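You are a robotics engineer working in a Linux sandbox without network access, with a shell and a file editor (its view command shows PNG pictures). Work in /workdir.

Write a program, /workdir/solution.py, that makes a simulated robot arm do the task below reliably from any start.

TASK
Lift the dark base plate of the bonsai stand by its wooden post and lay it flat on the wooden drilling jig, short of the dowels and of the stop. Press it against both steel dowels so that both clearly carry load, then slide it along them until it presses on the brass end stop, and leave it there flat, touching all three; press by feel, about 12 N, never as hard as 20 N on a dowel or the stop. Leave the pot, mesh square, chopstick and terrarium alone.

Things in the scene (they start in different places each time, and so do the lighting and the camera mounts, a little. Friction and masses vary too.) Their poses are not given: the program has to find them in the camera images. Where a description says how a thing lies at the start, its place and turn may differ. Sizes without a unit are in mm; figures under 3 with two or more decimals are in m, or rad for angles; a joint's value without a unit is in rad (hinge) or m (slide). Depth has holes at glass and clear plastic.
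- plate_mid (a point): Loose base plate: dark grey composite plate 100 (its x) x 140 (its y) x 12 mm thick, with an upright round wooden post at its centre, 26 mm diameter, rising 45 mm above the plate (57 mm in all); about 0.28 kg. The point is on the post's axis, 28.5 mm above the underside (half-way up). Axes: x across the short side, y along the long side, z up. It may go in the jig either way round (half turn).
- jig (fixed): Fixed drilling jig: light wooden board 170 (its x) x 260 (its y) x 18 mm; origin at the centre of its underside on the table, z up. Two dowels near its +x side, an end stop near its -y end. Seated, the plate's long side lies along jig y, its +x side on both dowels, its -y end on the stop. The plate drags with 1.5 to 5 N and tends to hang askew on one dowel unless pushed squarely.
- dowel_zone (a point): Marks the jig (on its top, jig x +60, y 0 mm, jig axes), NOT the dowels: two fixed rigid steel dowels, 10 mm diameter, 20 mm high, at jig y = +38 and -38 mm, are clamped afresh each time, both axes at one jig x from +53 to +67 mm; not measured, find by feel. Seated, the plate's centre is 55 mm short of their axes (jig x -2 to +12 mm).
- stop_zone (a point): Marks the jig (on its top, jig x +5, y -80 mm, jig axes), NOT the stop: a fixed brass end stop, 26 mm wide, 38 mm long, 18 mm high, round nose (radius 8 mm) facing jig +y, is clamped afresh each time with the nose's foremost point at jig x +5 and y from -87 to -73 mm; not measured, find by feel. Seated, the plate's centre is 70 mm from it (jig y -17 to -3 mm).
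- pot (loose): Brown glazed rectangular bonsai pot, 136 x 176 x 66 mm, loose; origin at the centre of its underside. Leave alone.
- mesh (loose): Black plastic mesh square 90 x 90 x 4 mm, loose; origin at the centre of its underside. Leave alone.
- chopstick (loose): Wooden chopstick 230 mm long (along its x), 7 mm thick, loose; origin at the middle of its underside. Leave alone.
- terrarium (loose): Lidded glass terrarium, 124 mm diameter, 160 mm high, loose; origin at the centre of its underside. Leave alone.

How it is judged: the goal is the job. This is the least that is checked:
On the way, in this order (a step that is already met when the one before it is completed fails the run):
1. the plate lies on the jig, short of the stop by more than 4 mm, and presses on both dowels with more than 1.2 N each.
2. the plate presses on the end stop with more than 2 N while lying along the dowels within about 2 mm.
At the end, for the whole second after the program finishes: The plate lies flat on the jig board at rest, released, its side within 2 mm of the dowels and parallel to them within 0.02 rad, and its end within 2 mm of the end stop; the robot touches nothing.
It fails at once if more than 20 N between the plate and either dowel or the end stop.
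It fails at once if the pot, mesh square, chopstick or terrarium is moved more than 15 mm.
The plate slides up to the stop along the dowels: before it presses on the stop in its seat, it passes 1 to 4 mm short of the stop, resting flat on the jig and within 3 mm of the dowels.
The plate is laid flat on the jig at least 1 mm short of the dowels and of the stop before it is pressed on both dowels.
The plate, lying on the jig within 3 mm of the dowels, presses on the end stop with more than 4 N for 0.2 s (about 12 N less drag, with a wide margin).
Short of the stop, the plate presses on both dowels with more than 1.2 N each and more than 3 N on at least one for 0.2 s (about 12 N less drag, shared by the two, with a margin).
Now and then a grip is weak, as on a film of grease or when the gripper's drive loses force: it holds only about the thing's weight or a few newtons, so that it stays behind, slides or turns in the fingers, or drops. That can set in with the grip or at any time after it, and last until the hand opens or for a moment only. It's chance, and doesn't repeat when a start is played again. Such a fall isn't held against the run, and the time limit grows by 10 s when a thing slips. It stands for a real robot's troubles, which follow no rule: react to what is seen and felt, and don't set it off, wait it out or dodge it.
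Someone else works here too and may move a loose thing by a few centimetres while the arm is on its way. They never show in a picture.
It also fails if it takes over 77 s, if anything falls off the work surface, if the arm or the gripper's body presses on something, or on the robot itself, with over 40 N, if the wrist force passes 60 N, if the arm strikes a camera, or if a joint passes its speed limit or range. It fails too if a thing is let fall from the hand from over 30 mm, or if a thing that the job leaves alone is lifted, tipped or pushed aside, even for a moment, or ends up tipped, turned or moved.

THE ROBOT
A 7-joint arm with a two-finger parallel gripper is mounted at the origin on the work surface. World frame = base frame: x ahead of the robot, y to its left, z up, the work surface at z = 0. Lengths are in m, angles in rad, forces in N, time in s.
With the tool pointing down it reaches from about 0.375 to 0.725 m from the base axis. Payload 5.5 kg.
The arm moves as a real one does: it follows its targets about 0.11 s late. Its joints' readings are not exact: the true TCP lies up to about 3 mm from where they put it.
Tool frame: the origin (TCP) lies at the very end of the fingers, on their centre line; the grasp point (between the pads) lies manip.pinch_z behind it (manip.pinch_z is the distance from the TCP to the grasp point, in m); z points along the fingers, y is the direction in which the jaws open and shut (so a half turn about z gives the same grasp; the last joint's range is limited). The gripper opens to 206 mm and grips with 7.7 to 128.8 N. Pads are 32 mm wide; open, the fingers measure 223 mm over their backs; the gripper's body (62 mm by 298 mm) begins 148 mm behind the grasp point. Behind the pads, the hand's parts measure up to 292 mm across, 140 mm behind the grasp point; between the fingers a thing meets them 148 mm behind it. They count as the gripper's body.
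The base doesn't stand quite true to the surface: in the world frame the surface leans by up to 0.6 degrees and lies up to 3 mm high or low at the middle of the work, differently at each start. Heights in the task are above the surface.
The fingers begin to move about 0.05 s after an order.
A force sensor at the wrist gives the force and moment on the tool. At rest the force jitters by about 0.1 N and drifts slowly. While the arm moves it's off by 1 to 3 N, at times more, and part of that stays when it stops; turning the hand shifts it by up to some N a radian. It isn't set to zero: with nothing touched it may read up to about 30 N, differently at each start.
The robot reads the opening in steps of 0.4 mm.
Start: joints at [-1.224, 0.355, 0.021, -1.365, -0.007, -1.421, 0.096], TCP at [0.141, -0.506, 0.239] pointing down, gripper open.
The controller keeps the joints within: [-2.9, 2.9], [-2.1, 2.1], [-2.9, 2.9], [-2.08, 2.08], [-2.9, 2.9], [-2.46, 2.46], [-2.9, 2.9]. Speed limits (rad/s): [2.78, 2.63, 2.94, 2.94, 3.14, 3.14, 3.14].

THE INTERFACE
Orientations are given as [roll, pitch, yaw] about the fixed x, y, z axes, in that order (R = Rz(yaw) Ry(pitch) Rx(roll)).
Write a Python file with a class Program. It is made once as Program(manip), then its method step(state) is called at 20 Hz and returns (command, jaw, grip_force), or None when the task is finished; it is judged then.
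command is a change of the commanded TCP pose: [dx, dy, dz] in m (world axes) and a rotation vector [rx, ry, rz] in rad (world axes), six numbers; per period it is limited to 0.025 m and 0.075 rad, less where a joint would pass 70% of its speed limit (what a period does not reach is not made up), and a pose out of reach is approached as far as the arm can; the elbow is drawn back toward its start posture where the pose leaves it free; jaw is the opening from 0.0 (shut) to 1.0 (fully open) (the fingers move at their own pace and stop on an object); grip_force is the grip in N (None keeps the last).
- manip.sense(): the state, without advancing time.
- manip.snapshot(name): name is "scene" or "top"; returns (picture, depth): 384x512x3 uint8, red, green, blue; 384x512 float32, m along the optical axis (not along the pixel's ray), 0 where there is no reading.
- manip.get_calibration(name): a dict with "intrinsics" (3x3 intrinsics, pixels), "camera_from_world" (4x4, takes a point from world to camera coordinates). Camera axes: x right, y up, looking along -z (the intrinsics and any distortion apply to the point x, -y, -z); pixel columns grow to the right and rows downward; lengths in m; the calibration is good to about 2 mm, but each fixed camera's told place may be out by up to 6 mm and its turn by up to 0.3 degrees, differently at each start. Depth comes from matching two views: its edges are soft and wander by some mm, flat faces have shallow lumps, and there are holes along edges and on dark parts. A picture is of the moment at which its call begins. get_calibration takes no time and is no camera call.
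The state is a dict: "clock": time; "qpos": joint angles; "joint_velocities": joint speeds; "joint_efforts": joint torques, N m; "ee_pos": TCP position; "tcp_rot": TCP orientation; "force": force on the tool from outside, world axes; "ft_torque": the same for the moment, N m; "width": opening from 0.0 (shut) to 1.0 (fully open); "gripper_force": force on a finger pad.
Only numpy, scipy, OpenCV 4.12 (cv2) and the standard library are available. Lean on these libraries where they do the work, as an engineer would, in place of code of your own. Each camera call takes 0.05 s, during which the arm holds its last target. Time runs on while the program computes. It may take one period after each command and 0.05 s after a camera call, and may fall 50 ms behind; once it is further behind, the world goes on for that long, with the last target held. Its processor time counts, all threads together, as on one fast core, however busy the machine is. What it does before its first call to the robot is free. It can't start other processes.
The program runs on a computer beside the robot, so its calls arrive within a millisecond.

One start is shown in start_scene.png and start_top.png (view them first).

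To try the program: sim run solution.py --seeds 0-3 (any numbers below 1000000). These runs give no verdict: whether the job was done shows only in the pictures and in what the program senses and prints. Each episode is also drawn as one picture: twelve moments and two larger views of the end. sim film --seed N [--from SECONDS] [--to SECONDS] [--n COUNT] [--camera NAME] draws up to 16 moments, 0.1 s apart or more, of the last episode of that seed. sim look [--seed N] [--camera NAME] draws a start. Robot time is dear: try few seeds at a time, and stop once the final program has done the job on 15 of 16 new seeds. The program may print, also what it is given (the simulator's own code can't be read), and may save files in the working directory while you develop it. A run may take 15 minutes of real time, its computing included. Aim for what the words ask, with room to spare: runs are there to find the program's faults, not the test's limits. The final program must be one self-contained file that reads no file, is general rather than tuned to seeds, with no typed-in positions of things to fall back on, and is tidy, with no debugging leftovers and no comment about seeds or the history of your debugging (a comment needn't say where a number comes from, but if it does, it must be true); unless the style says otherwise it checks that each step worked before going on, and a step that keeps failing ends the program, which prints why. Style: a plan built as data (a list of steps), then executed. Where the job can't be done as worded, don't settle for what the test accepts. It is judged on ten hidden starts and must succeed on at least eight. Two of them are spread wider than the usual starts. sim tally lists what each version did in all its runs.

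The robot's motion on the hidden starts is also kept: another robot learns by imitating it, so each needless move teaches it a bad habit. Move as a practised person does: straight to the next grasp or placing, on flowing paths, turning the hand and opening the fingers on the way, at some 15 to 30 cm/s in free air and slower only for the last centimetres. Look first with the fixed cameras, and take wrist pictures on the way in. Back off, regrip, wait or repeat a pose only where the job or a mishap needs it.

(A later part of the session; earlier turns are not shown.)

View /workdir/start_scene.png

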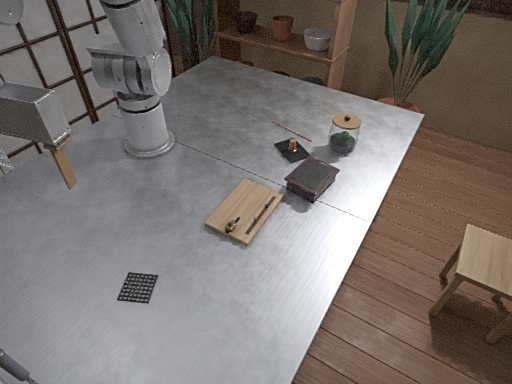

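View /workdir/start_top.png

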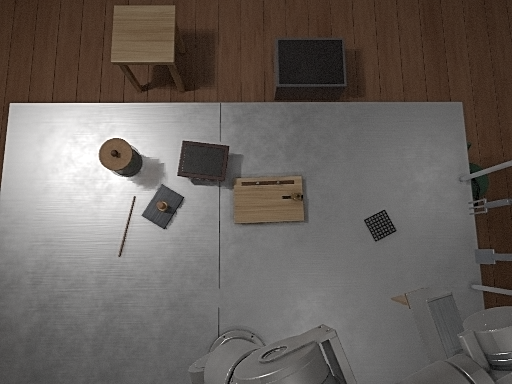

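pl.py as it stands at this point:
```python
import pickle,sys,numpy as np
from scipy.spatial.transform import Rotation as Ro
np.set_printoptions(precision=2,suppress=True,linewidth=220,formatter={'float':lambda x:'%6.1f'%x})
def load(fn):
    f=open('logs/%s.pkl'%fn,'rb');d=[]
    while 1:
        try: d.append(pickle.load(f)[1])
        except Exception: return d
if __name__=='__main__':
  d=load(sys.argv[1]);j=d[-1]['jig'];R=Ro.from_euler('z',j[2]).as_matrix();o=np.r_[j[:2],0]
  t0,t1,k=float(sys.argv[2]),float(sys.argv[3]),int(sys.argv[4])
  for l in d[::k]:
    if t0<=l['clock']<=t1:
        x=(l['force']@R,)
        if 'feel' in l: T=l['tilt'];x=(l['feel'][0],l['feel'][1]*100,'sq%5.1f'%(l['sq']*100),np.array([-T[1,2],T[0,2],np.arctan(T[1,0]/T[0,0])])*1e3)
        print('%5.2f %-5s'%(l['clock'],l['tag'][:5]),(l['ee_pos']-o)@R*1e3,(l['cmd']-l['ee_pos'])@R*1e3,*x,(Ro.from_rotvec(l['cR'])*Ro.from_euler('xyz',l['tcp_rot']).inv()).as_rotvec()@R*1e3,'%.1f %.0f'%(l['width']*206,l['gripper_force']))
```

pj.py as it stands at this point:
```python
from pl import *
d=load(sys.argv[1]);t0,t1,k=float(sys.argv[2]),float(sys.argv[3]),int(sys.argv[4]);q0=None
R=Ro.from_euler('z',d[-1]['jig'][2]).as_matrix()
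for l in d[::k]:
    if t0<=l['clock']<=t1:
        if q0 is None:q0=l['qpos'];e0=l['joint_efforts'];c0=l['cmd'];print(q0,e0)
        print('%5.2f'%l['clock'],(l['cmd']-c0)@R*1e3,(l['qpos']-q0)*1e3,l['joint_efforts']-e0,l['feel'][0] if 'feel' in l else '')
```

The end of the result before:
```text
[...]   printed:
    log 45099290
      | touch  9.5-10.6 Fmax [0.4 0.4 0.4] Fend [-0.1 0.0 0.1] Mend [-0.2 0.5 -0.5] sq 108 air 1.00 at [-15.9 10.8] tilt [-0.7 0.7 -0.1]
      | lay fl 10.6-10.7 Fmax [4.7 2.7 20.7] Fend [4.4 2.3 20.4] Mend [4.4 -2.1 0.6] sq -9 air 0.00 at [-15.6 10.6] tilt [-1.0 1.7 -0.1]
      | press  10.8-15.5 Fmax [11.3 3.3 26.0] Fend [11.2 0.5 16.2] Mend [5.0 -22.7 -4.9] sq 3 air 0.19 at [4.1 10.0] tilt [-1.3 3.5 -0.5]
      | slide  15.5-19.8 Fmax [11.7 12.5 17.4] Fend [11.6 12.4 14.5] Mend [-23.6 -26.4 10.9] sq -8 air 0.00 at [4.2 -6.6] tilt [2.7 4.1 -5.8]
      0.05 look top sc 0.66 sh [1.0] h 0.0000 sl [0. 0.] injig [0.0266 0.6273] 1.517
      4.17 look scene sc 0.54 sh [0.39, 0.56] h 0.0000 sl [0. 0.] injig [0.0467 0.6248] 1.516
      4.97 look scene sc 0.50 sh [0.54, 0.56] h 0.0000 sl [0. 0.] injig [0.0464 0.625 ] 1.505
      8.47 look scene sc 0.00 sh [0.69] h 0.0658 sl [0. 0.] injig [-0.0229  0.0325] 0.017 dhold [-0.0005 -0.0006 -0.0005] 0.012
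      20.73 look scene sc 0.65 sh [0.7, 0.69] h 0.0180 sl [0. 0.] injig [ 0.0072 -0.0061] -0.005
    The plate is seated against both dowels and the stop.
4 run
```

```bash
cd /workdir && python3 pl.py 45126446 9.3 13.5 2; python3 pl.py 45099290 10.2 13.5 2; python3 pj.py 45099290 10.2 13 2
```

```text
 9.32 touch [ -21.4   10.9   47.7] [   1.4    0.2   -0.3] [  -0.3   -0.1    0.2] [   2.2  -11.0    0.3] sq  0.9 [  -0.2    1.2   -0.1] [   0.2   -1.2    0.1] 25.6 8
 9.42 touch [ -20.6   10.8   47.3] [   1.1    0.3   -0.4] [  -0.2   -0.1    0.1] [   2.5   -7.8    0.0] sq  0.5 [  -0.4    1.0    0.1] [   0.4   -1.0   -0.1] 25.6 8
 9.52 touch [ -19.9   10.9   46.8] [   1.2    0.2   -0.3] [  -0.1   -0.1    0.1] [   2.3   -3.1    0.4] sq  0.7 [  -0.3    1.2    0.1] [   0.3   -1.2   -0.1] 25.6 8
 9.62 touch [ -19.4   10.9   46.3] [   1.3    0.2   -0.3] [  -0.4    0.1    0.2] [  -1.1  -13.8    0.5] sq  0.6 [  -0.2    1.3    0.0] [   0.2   -1.3   -0.0] 25.6 8
 9.72 touch [ -18.7   10.9   45.9] [   1.4    0.2   -0.3] [  -0.2    0.0    0.3] [  -0.1   -8.6    0.6] sq  0.7 [  -0.2    1.3   -0.0] [   0.2   -1.3    0.0] 25.6 8
 9.82 touch [ -18.0   10.9   45.5] [   1.3    0.2   -0.4] [  -0.2    0.0    0.8] [  -1.4   -0.3   -0.2] sq -0.1 [  -0.3    1.2   -0.0] [   0.3   -1.2    0.0] 25.6 8
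 9.92 lay f [ -17.7   10.7   45.3] [   1.0    0.4    0.4] [  -4.1    3.4   20.3] [ -18.5  -12.2   -1.0] sq -8.7 [  -0.5    1.8   -0.0] [   0.5   -1.8    0.0] 25.6 8
10.02 press [ -17.4   10.4   45.3] [   1.0    0.7    0.5] [  -2.3    1.0    9.5] [  -6.5   -6.7    0.3] sq -1.4 [  -0.9    1.9   -0.0] [   0.9   -1.9    0.0] 25.6 8
10.12 press [ -17.0   10.5   45.3] [   1.4    0.6    0.3] [  -1.1   -0.5    4.9] [  -2.7    1.3   -1.0] sq  2.0 [  -0.6    1.6   -0.2] [   0.6   -1.6    0.2] 25.6 10
10.22 press [ -16.4   10.7   45.3] [   1.6    0.4    0.1] [  -0.6   -0.2    2.4] [   1.2    2.5   -0.4] sq  1.0 [  -0.5    1.3   -0.2] [   0.5   -1.3    0.2] 25.6 10
10.32 press [ -15.6   10.9   45.3] [   1.5    0.2   -0.1] [  -1.0    0.0    4.7] [  -5.8    9.0   -0.8] sq  0.2 [  -0.4    1.1   -0.1] [   0.4   -1.1    0.1] 25.6 10
10.42 press [ -15.0   10.9   45.3] [   1.7    0.2   -0.1] [  -2.1   -0.3    8.2] [   8.7   -1.6   -0.4] sq  3.0 [  -0.6    1.1   -0.0] [   0.6   -1.1    0.0] 25.6 10
10.52 press [ -14.5   10.9   45.3] [   1.9    0.2   -0.0] [  -2.9   -0.1   11.4] [   4.7   -4.1   -0.4] sq  3.1 [  -0.7    1.1   -0.2] [   0.7   -1.1    0.2] 25.6 10
10.62 press [ -14.1   10.8   45.3] [   2.2    0.2    0.1] [  -4.0    0.4   16.2] [   1.0   -5.3   -1.8] sq  0.8 [  -0.9    1.3   -0.3] [   0.9   -1.3    0.3] 25.6 10
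10.72 press [ -13.7   10.8   45.2] [   2.5    0.3    0.3] [  -4.7    0.8   19.7] [  -6.3   -0.7   -2.6] sq -0.8 [  -1.2    1.5   -0.4] [   1.2   -1.5    0.4] 25.6 10
10.82 press [ -13.2   10.7   45.2] [   2.6    0.4    0.6] [  -4.6    0.1   18.2] [  -6.4   -6.2   -0.9] sq  3.5 [  -1.4    1.5   -0.5] [   1.4   -1.5    0.5] 25.6 10
10.92 press [ -12.7   10.8   45.3] [   2.8    0.3    0.8] [  -4.2   -0.1   18.1] [ -12.1    0.0   -1.9] sq  2.9 [  -1.6    1.4   -0.5] [   1.6   -1.4    0.6] 25.6 10
11.02 press [ -12.1   10.8   45.3] [   2.9    0.3    1.0] [  -3.5    0.2   15.0] [ -11.6    5.1   -1.6] sq  1.5 [  -1.7    1.2   -0.6] [   1.7   -1.2    0.6] 25.6 10
11.12 press [ -10.9   10.9   45.3] [   2.5    0.2    0.9] [  -2.5   -0.1   10.5] [  -1.8    4.8   -0.2] sq  3.0 [  -1.7    0.5   -0.6] [   1.7   -0.5    0.6] 25.6 10
11.22 press [  -9.8   10.9   45.3] [   2.1    0.2    0.9] [  -2.0    0.0    7.3] [  -4.3    2.5   -0.9] sq  1.1 [  -1.8   -0.2   -0.5] [   1.8    0.2    0.5] 25.6 10
11.32 press [  -8.5   10.9   45.5] [   1.3    0.2    0.5] [  -0.3   -0.1    1.5] [   2.4    7.9    1.4] sq  2.2 [  -2.0   -1.1   -0.4] [   2.0    1.1    0.4] 25.6 10
11.42 press [  -7.2   11.0   46.0] [   0.3    0.1   -0.2] [   0.1    0.3   -0.1] [  -3.8    2.0    0.6] sq -0.6 [  -1.6   -1.5    0.0] [   1.6    1.5   -0.0] 25.6 10
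11.52 press [  -6.4   10.6   46.3] [  -0.2    0.5   -0.8] [  -0.1   -0.2    0.3] [   5.4   -5.0   -0.0] sq  0.7 [  -2.0   -1.7    0.2] [   2.0    1.7   -0.2] 25.6 10
11.62 press [  -6.4   10.5   46.2] [  -0.1    0.6   -1.0] [   0.0   -0.2    0.3] [   8.2    1.4   -0.6] sq  0.3 [  -1.9   -1.3    0.0] [   1.9    1.3   -0.0] 25.6 10
11.72 press [  -6.2   10.4   46.1] [   0.0    0.6   -1.1] [  -0.1   -0.1    0.3] [   4.6   -2.6   -0.2] sq  0.5 [  -1.8   -1.1   -0.1] [   1.8    1.1    0.1] 25.6 10
11.82 press [  -5.9   10.5   46.0] [   0.0    0.6   -1.2] [  -0.0   -0.3   -0.0] [  10.7   -1.1   -1.9] sq -0.7 [  -1.7   -1.0   -0.1] [   1.7    1.0    0.1] 25.6 10
11.92 press [  -5.7   10.5   45.9] [   0.0    0.6   -1.4] [  -0.1   -0.1   -0.0] [   3.1   -4.0   -0.3] sq -0.0 [  -1.6   -1.0   -0.0] [   1.6    1.0    0.1] 25.6 10
12.02 press [  -5.4   10.5   45.7] [   0.0    0.6   -1.5] [  -0.3   -0.2   -0.1] [   6.2   -7.8    0.3] sq  1.2 [  -1.5   -0.9   -0.0] [   1.5    0.9    0.0] 25.6 10
12.12 press [  -5.2   10.5   45.6] [   0.0    0.6   -1.6] [  -0.0    0.1    0.1] [  -2.7   -1.1   -0.2] sq -0.7 [  -1.4   -0.8    0.0] [   1.4    0.8   -0.0] 25.6 10
12.22 press [  -4.9   10.5   45.5] [   0.0    0.6   -1.8] [  -0.2    0.0    0.8] [   0.4    4.5   -0.5] sq -0.4 [  -1.4   -0.7    0.0] [   1.4    0.7   -0.0] 25.6 10
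12.32 press [  -4.7   10.5   45.4] [   0.1    0.6   -1.9] [  -0.5    0.1    2.0] [   0.7    9.1   -0.8] sq -0.5 [  -1.3   -0.6    0.0] [   1.3    0.6   -0.0] 25.6 10
12.42 press [  -4.5   10.4   45.4] [   0.5    0.6   -2.0] [  -1.6    0.6    6.7] [   0.0    6.1   -0.4] sq -1.1 [  -1.4   -0.5    0.0] [   1.4    0.5    0.0] 25.6 10
12.52 press [  -4.4   10.4   45.3] [   1.0    0.7   -1.9] [  -3.2    1.8   15.4] [  -8.7    7.0   -1.2] sq -5.0 [  -1.5   -0.2   -0.1] [   1.5    0.2    0.1] 25.6 10
12.62 press [  -4.2   10.3   45.3] [   1.5    0.8   -1.6] [  -4.7    2.2   22.1] [  -9.4    5.5   -1.1] sq -5.2 [  -1.8    0.1   -0.3] [   1.8   -0.1    0.0] 25.6 10
12.72 press [  -4.0   10.2   45.2] [   2.0    0.9   -1.3] [  -5.6    1.7   25.1] [ -10.0    2.1   -1.3] sq -2.6 [  -2.1    0.4   -0.5] [   2.1   -0.4    0.2] 25.6 10
12.82 press [  -3.8   10.1   45.2] [   2.4    1.0   -1.0] [  -5.9    1.4   24.5] [ -11.9   -5.5   -2.0] sq -1.9 [  -2.4    0.6   -0.8] [   2.4   -0.6    0.5] 25.6 10
12.92 press [  -2.7   10.2   45.3] [   2.0    0.9   -1.0] [  -2.3   -0.2    8.6] [  -9.7   -3.4   -0.7] sq  2.6 [  -2.6   -0.3   -0.9] [   2.6    0.3    0.6] 25.6 10
13.02 press [  -1.4   10.5   45.3] [   1.3    0.6   -1.1] [  -2.6    0.6   10.3] [ -15.1    6.8   -1.8] sq -1.4 [  -2.3   -1.3   -0.7] [   2.3    1.3    0.4] 25.6 10
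13.12 press [  -0.4   10.1   45.2] [   0.9    1.0   -1.0] [  -3.3    1.5   14.3] [ -13.9    8.6   -1.3] sq -4.0 [  -2.9   -1.7   -0.4] [   2.9    1.7    0.0] 25.6 10
13.22 press [   0.5    9.8   45.2] [   0.7    1.3   -1.0] [  -3.2    1.1   14.2] [ -10.6   11.0   -0.7] sq -2.0 [  -3.4   -2.1   -0.6] [   3.4    2.1    0.2] 25.6 10
13.32 press [   1.0    9.8   45.3] [   0.9    1.3   -1.0] [  -3.6    0.3   13.3] [  -8.8   -1.9    0.1] sq  2.4 [  -3.3   -1.8   -0.6] [   3.3    1.8    0.2] 25.6 10
13.42 press [   1.6    9.8   45.3] [   0.9    1.3   -1.0] [  -3.6    0.4   12.8] [ -13.5   -3.5   -0.6] sq  1.4 [  -3.3   -1.8   -0.6] [   3.3    1.8    0.2] 25.6 10
10.22 touch [ -17.6   10.8   47.0] [   1.1    0.3   -1.2] [  -0.2   -0.2   -0.3] [   7.0   -6.8   -0.9] sq  0.2 [  -0.9    0.0   -0.1] [   0.9   -0.0    0.1] 25.6 8
10.32 touch [ -17.0   10.8   46.7] [   1.1    0.3   -1.3] [   0.1   -0.2   -0.1] [   5.8    1.2   -0.2] sq  0.5 [  -1.0   -0.2   -0.1] [   1.0    0.2    0.1] 25.6 8
10.43 touch [ -16.3   10.8   46.4] [   1.1    0.3   -1.5] [   0.0   -0.1    0.0] [   1.6   -2.7   -0.2] sq  0.1 [  -1.0   -0.3   -0.1] [   1.0    0.3    0.1] 25.6 8
10.53 touch [ -15.9   10.9   45.7] [   1.4    0.2   -1.2] [  -0.1   -0.0   -0.0] [   2.3   -2.4   -1.0] sq -0.8 [  -0.8    0.2   -0.1] [   0.8   -0.2    0.1] 25.6 8
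10.62 lay f [ -15.7   11.0   44.9] [   1.5    0.1   -0.1] [  -4.7    2.3   20.7] [   2.9   -5.1    0.4] sq -3.7 [  -0.7    1.2   -0.1] [   0.7   -1.2    0.1] 25.6 8
10.72 lay f [ -15.5   10.7   44.7] [   1.3    0.4    0.4] [  -4.1    2.0   20.3] [  10.5    1.8    0.6] sq -2.9 [  -1.0    1.7   -0.1] [   1.0   -1.7    0.1] 25.6 8
10.82 press [ -15.3   10.5   44.5] [   1.8    0.6    0.8] [  -6.1    3.1   24.9] [   1.2  -13.1    0.5] sq -5.2 [  -1.2    2.0   -0.2] [   1.2   -2.0    0.1] 25.6 10
10.93 press [ -15.0   10.3   44.3] [   2.3    0.8    1.3] [  -5.8    2.1   24.5] [  -0.2  -12.9    0.7] sq -1.8 [  -1.4    2.3   -0.4] [   1.5   -2.3    0.2] 25.6 10
11.03 press [ -14.4   10.1   44.3] [   2.3    1.0    1.6] [  -5.7    1.1   21.3] [   5.6  -14.6    1.7] sq  3.1 [  -1.8    2.1   -0.6] [   1.8   -2.1    0.4] 25.6 10
11.12 press [ -13.3   10.1   44.3] [   1.9    1.0    1.5] [  -2.2   -0.6    8.6] [   9.0    3.5   -1.1] sq  3.3 [  -1.9    1.2   -0.7] [   1.9   -1.2    0.5] 25.6 10
11.22 press [ -12.1   10.3   44.4] [   1.5    0.8    1.4] [  -1.2   -0.1    4.5] [  -2.0    9.0   -0.2] sq  1.2 [  -1.8    0.3   -0.5] [   1.8   -0.3    0.4] 25.6 10
11.32 press [ -10.6   10.5   44.6] [   0.2    0.7    0.9] [   0.5   -0.1    0.2] [   3.3   17.6   -1.3] sq -1.3 [  -1.7   -1.2   -0.4] [   1.7    1.2    0.2] 25.6 10
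11.43 press [  -9.8   10.7   44.9] [  -0.3    0.4    0.3] [   0.3    0.2    0.0] [  -6.3    6.6   -0.4] sq -1.6 [  -1.4   -1.2   -0.1] [   1.4    1.2   -0.1] 25.6 10
11.53 press [  -9.7   10.7   44.9] [  -0.1    0.4    0.1] [   0.0   -0.0   -0.2] [   1.6    2.7   -0.3] sq -0.3 [  -1.2   -0.4   -0.1] [   1.2    0.4   -0.1] 25.6 10
11.62 press [  -9.7   10.7   44.7] [   0.1    0.4   -0.0] [  -0.0    0.1   -0.1] [  -2.8    0.3   -1.4] sq -1.8 [  -1.1    0.2   -0.2] [   1.1   -0.1    0.1] 25.6 10
11.72 press [  -9.5   10.7   44.6] [   0.2    0.4   -0.1] [  -0.0    0.0   -0.0] [   1.2   -0.4   -0.9] sq -0.9 [  -1.0    0.3   -0.2] [   1.0   -0.3    0.1] 25.6 10
11.82 press [  -9.3   10.7   44.5] [   0.2    0.5   -0.2] [  -0.3   -0.2    1.2] [   6.1    5.3   -0.2] sq  0.8 [  -1.0    0.4   -0.2] [   1.0   -0.4    0.0] 25.6 10
11.93 press [  -9.0   10.6   44.3] [   0.5    0.5   -0.2] [  -1.4    0.6    6.4] [  -0.6    9.4   -0.7] sq -1.7 [  -1.0    0.5   -0.2] [   1.0   -0.5    0.0] 25.6 10
12.03 press [  -8.9   10.5   44.3] [   1.1    0.6   -0.1] [  -1.8    1.8   17.5] [  -2.0    5.1    0.1] sq -5.1 [  -1.1    0.9   -0.3] [   1.1   -0.9    0.1] 25.6 10
12.12 press [  -8.9   10.5   44.3] [   1.8    0.6    0.0] [  -3.2    0.4   11.1] [   1.2   -9.5   -0.1] sq  1.6 [  -1.1    1.7   -0.3] [   1.1   -1.7    0.1] 25.6 10
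12.22 press [  -7.9   10.7   44.4] [   1.3    0.4   -0.3] [  -0.7   -0.0    1.7] [  -1.2   -1.7    0.3] sq  1.1 [  -1.0    0.9   -0.4] [   1.0   -0.9    0.3] 25.6 10
12.32 press [  -6.7   10.9   44.6] [   0.3    0.3   -0.8] [  -0.1   -0.1    0.2] [   4.9   -5.2    0.4] sq  0.9 [  -0.9   -0.3   -0.2] [   0.9    0.3    0.0] 25.6 10
12.43 press [  -6.2   10.9   44.6] [   0.0    0.3   -1.0] [  -0.3   -0.1    0.3] [   3.9   -7.1    0.2] sq  0.9 [  -1.0   -0.7   -0.0] [   1.0    0.7   -0.1] 25.6 10
12.53 press [  -6.0   10.7   44.5] [   0.1    0.4   -1.2] [  -0.3    0.1    1.0] [   3.6   -0.4    0.1] sq  0.3 [  -1.1   -0.6   -0.2] [   1.1    0.6    0.0] 25.6 10
12.62 press [  -5.8   10.7   44.4] [   0.2    0.4   -1.4] [  -0.8    0.1    1.9] [   0.8   -0.0   -1.1] sq -0.8 [  -1.2   -0.5   -0.3] [   1.2    0.5    0.1] 25.6 10
12.72 press [  -5.7   10.6   44.3] [   0.7    0.5   -1.5] [  -1.3    0.1    4.7] [   7.9    9.2   -0.0] sq  1.1 [  -1.2   -0.4   -0.3] [   1.2    0.4    0.1] 25.6 10
12.82 press [  -5.3   10.5   44.3] [   1.0    0.6   -1.5] [  -1.8    0.1    6.4] [   6.1    8.6    1.3] sq  2.7 [  -1.4   -0.5   -0.3] [   1.4    0.5    0.2] 25.6 10
12.93 press [  -4.3   10.6   44.5] [   0.6    0.5   -1.8] [  -0.7    0.4    2.4] [ -11.8    4.6   -0.3] sq -1.1 [  -1.5   -1.5   -0.4] [   1.5    1.5    0.2] 25.6 10
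13.03 press [  -3.3   10.5   44.2] [   0.3    0.7   -1.6] [  -4.6    1.6   18.5] [   8.0   -1.8    2.0] sq  0.5 [  -1.8   -1.8   -0.1] [   1.8    1.8   -0.1] 25.6 10
13.12 press [  -2.7   10.2   44.3] [   0.3    0.9   -1.5] [  -3.7    0.8   14.2] [   4.4   -0.4    0.5] sq  0.9 [  -2.1   -1.7   -0.2] [   2.1    1.7    0.0] 25.6 10
13.22 press [  -1.9   10.1   44.3] [   0.2    1.1   -1.5] [  -3.1   -0.0   12.8] [  10.2   11.9    0.7] sq  3.8 [  -2.3   -1.9   -0.3] [   2.3    1.9    0.1] 25.6 10
13.32 press [  -1.4   10.0   44.3] [   0.3    1.1   -1.5] [  -3.3    0.1   12.8] [   3.8    6.9   -0.1] sq  2.8 [  -2.3   -1.8   -0.3] [   2.3    1.8    0.1] 25.6 10
13.43 press [  -0.7   10.0   44.3] [   0.3    1.1   -1.5] [  -3.0   -0.1   12.7] [   7.9   12.8   -0.4] sq  2.8 [  -2.3   -1.8   -0.3] [   2.3    1.8    0.1] 25.6 10
[  -0.4    0.6   -0.1   -1.6    0.1   -1.0    1.2] [ -17.7  -55.6    5.6   20.4   -7.1    4.9    0.5]
10.22 [   0.0    0.0    0.0] [   0.0    0.0    0.0    0.0    0.0    0.0    0.0] [   0.0    0.0    0.0    0.0    0.0    0.0    0.0] [  -0.2   -0.2   -0.3]
10.32 [   0.7   -0.0   -0.5] [  -2.3   -0.0    4.1   -0.0   -2.7    0.5    2.6] [   0.0    6.2    0.1    1.5   -0.0    0.0    0.0] [   0.1   -0.2   -0.1]
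10.43 [   1.3   -0.0   -0.9] [  -4.5    0.1    8.1    0.0   -5.3    1.0    5.2] [  -0.0   11.5    0.1    3.5   -0.0    0.0    0.0] [   0.0   -0.1    0.0]
10.53 [   2.0   -0.0   -1.4] [  -6.6    0.9   12.0    0.0   -7.8    1.5    7.7] [  -0.0    8.1    0.2    5.8    0.0    0.0    0.0] [  -0.1   -0.0   -0.0]
10.62 [   2.4   -0.0   -1.0] [  -8.7    1.9   15.7    0.1  -10.4    1.8   10.1] [  -0.1    9.2    0.8    8.7    0.5    0.3    0.0] [  -4.7    2.3   20.7]
10.72 [   2.4   -0.0   -0.8] [ -10.6    2.0   18.9    0.1  -13.1    1.8   12.4] [  -0.4    1.0    2.1    9.1    0.8   -0.4   -0.0] [  -4.1    2.0   20.3]
10.82 [   3.1    0.0   -0.5] [ -12.6    2.0   21.8    0.1  -15.4    1.8   14.3] [  -0.3   -8.4    2.8    8.1    0.8   -1.1    0.0] [  -6.1    3.1   24.9]
10.93 [   3.8    0.0   -0.3] [ -14.4    2.0   24.9    0.1  -17.9    1.8   16.5] [   0.2   -9.3    3.5   11.7    1.2   -2.4    0.0] [  -5.8    2.1   24.5]
11.03 [   4.5    0.0   -0.0] [ -16.2    2.0   28.0    0.5  -20.4    1.8   18.9] [   0.5   -9.9    3.7   12.5    1.4   -4.0    0.0] [  -5.7    1.1   21.3]
11.12 [   5.2    0.0   -0.0] [ -18.0    2.0   31.4    1.6  -22.4    1.8   21.2] [   0.8  -10.5    2.4   12.8    0.9   -5.4    0.0] [  -2.2   -0.6    8.6]
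11.22 [   6.0    0.0   -0.1] [ -19.7    2.0   35.0    2.6  -24.2    1.9   23.4] [   0.5   -9.6    1.4   14.9    0.6   -7.2    0.0] [  -1.2   -0.1    4.5]
11.32 [   6.2    0.0   -0.3] [ -21.2    2.0   38.4    4.2  -25.8    1.8   25.6] [   0.1  -11.8    0.3   15.0    0.1  -10.3    0.0] [   0.5   -0.1    0.2]
11.43 [   6.5    0.0   -0.6] [ -22.7    2.0   41.5    6.0  -27.6    0.0   27.4] [  -0.3  -16.9   -0.2   12.6   -0.0   -9.6   -0.0] [   0.3    0.2    0.0]
11.53 [   6.7    0.0   -0.8] [ -24.2    2.0   43.9    6.4  -29.4   -1.0   28.9] [  -0.1  -21.5    0.4   13.3    0.0   -9.7   -0.0] [   0.0   -0.0   -0.2]
11.62 [   7.0    0.0   -1.1] [ -25.7    2.0   46.3    6.4  -31.1   -1.5   30.4] [   0.1  -25.8    0.8   12.9    0.0   -9.7   -0.0] [  -0.0    0.1   -0.1]
11.72 [   7.2    0.0   -1.3] [ -27.1    2.0   48.7    6.4  -32.7   -1.6   31.9] [   0.1  -29.8    0.6   12.1    0.0   -9.7    0.0] [  -0.0    0.0   -0.0]
11.82 [   7.5    0.0   -1.6] [ -28.5    2.0   51.0    6.4  -34.3   -1.5   33.3] [   0.0  -33.5    0.7   11.1    0.1   -9.5   -0.0] [  -0.3   -0.2    1.2]
11.93 [   8.0    0.0   -1.7] [ -29.8    2.0   53.2    6.4  -35.9   -1.6   34.7] [   0.1  -36.8    1.2    9.8    0.2   -9.1   -0.0] [  -1.4    0.6    6.4]
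12.03 [   8.7    0.0   -1.6] [ -31.0    2.0   55.3    6.5  -37.5   -1.9   36.1] [  -0.3  -34.6    2.3   11.9    0.5   -8.6    0.0] [  -1.8    1.8   17.5]
12.12 [   9.5    0.0   -1.5] [ -32.2    2.0   57.5    7.0  -39.3   -3.1   37.8] [   0.1  -31.4    2.8   13.5    0.9   -8.0   -0.0] [  -3.2    0.4   11.1]
12.22 [   9.9    0.0   -1.8] [ -33.5    2.0   60.1    8.0  -40.6   -3.2   39.6] [   0.5  -27.5    1.4   15.0    0.2   -9.5   -0.0] [  -0.7   -0.0    1.7]
12.32 [  10.2    0.0   -2.0] [ -34.6    2.0   62.8    9.2  -41.8   -3.2   41.2] [  -0.0  -24.2    0.0   13.5    0.0   -9.8    0.0] [  -0.1   -0.1    0.2]
12.43 [  10.4    0.0   -2.3] [ -35.6    2.0   64.8    9.7  -43.2   -3.2   42.5] [  -0.1  -21.2    0.4   13.7    0.0   -9.5    0.0] [  -0.3   -0.1    0.3]
12.53 [  10.7    0.0   -2.5] [ -36.7    2.0   66.5    9.7  -44.5   -3.2   43.6] [   0.0  -17.2    1.0   13.5    0.1   -9.0    0.0] [  -0.3    0.1    1.0]
12.62 [  10.9    0.0   -2.8] [ -37.7    2.0   68.2    9.7  -45.7   -3.2   44.8] [   0.1  -12.2    1.2   13.3    0.2   -8.5    0.0] [  -0.8    0.1    1.9]
12.72 [  11.6    0.0   -2.9] [ -38.7    2.0   69.9    9.7  -46.9   -3.2   45.9] [   0.2   -5.2    1.5   13.6    0.3   -7.7    0.0] [  -1.3    0.1    4.7]
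12.82 [  12.2    0.0   -3.0] [ -39.7    2.0   71.6    9.9  -48.3   -3.3   47.1] [   0.3    4.8    2.3   15.0    0.6   -7.6    0.0] [  -1.8    0.1    6.4]
12.93 [  12.9    0.0   -3.2] [ -40.6    2.2   73.6   11.1  -49.3   -3.2   48.5] [   0.3   12.3    1.5   14.9    0.2   -8.0   -0.0] [  -0.7    0.4    2.4]
```

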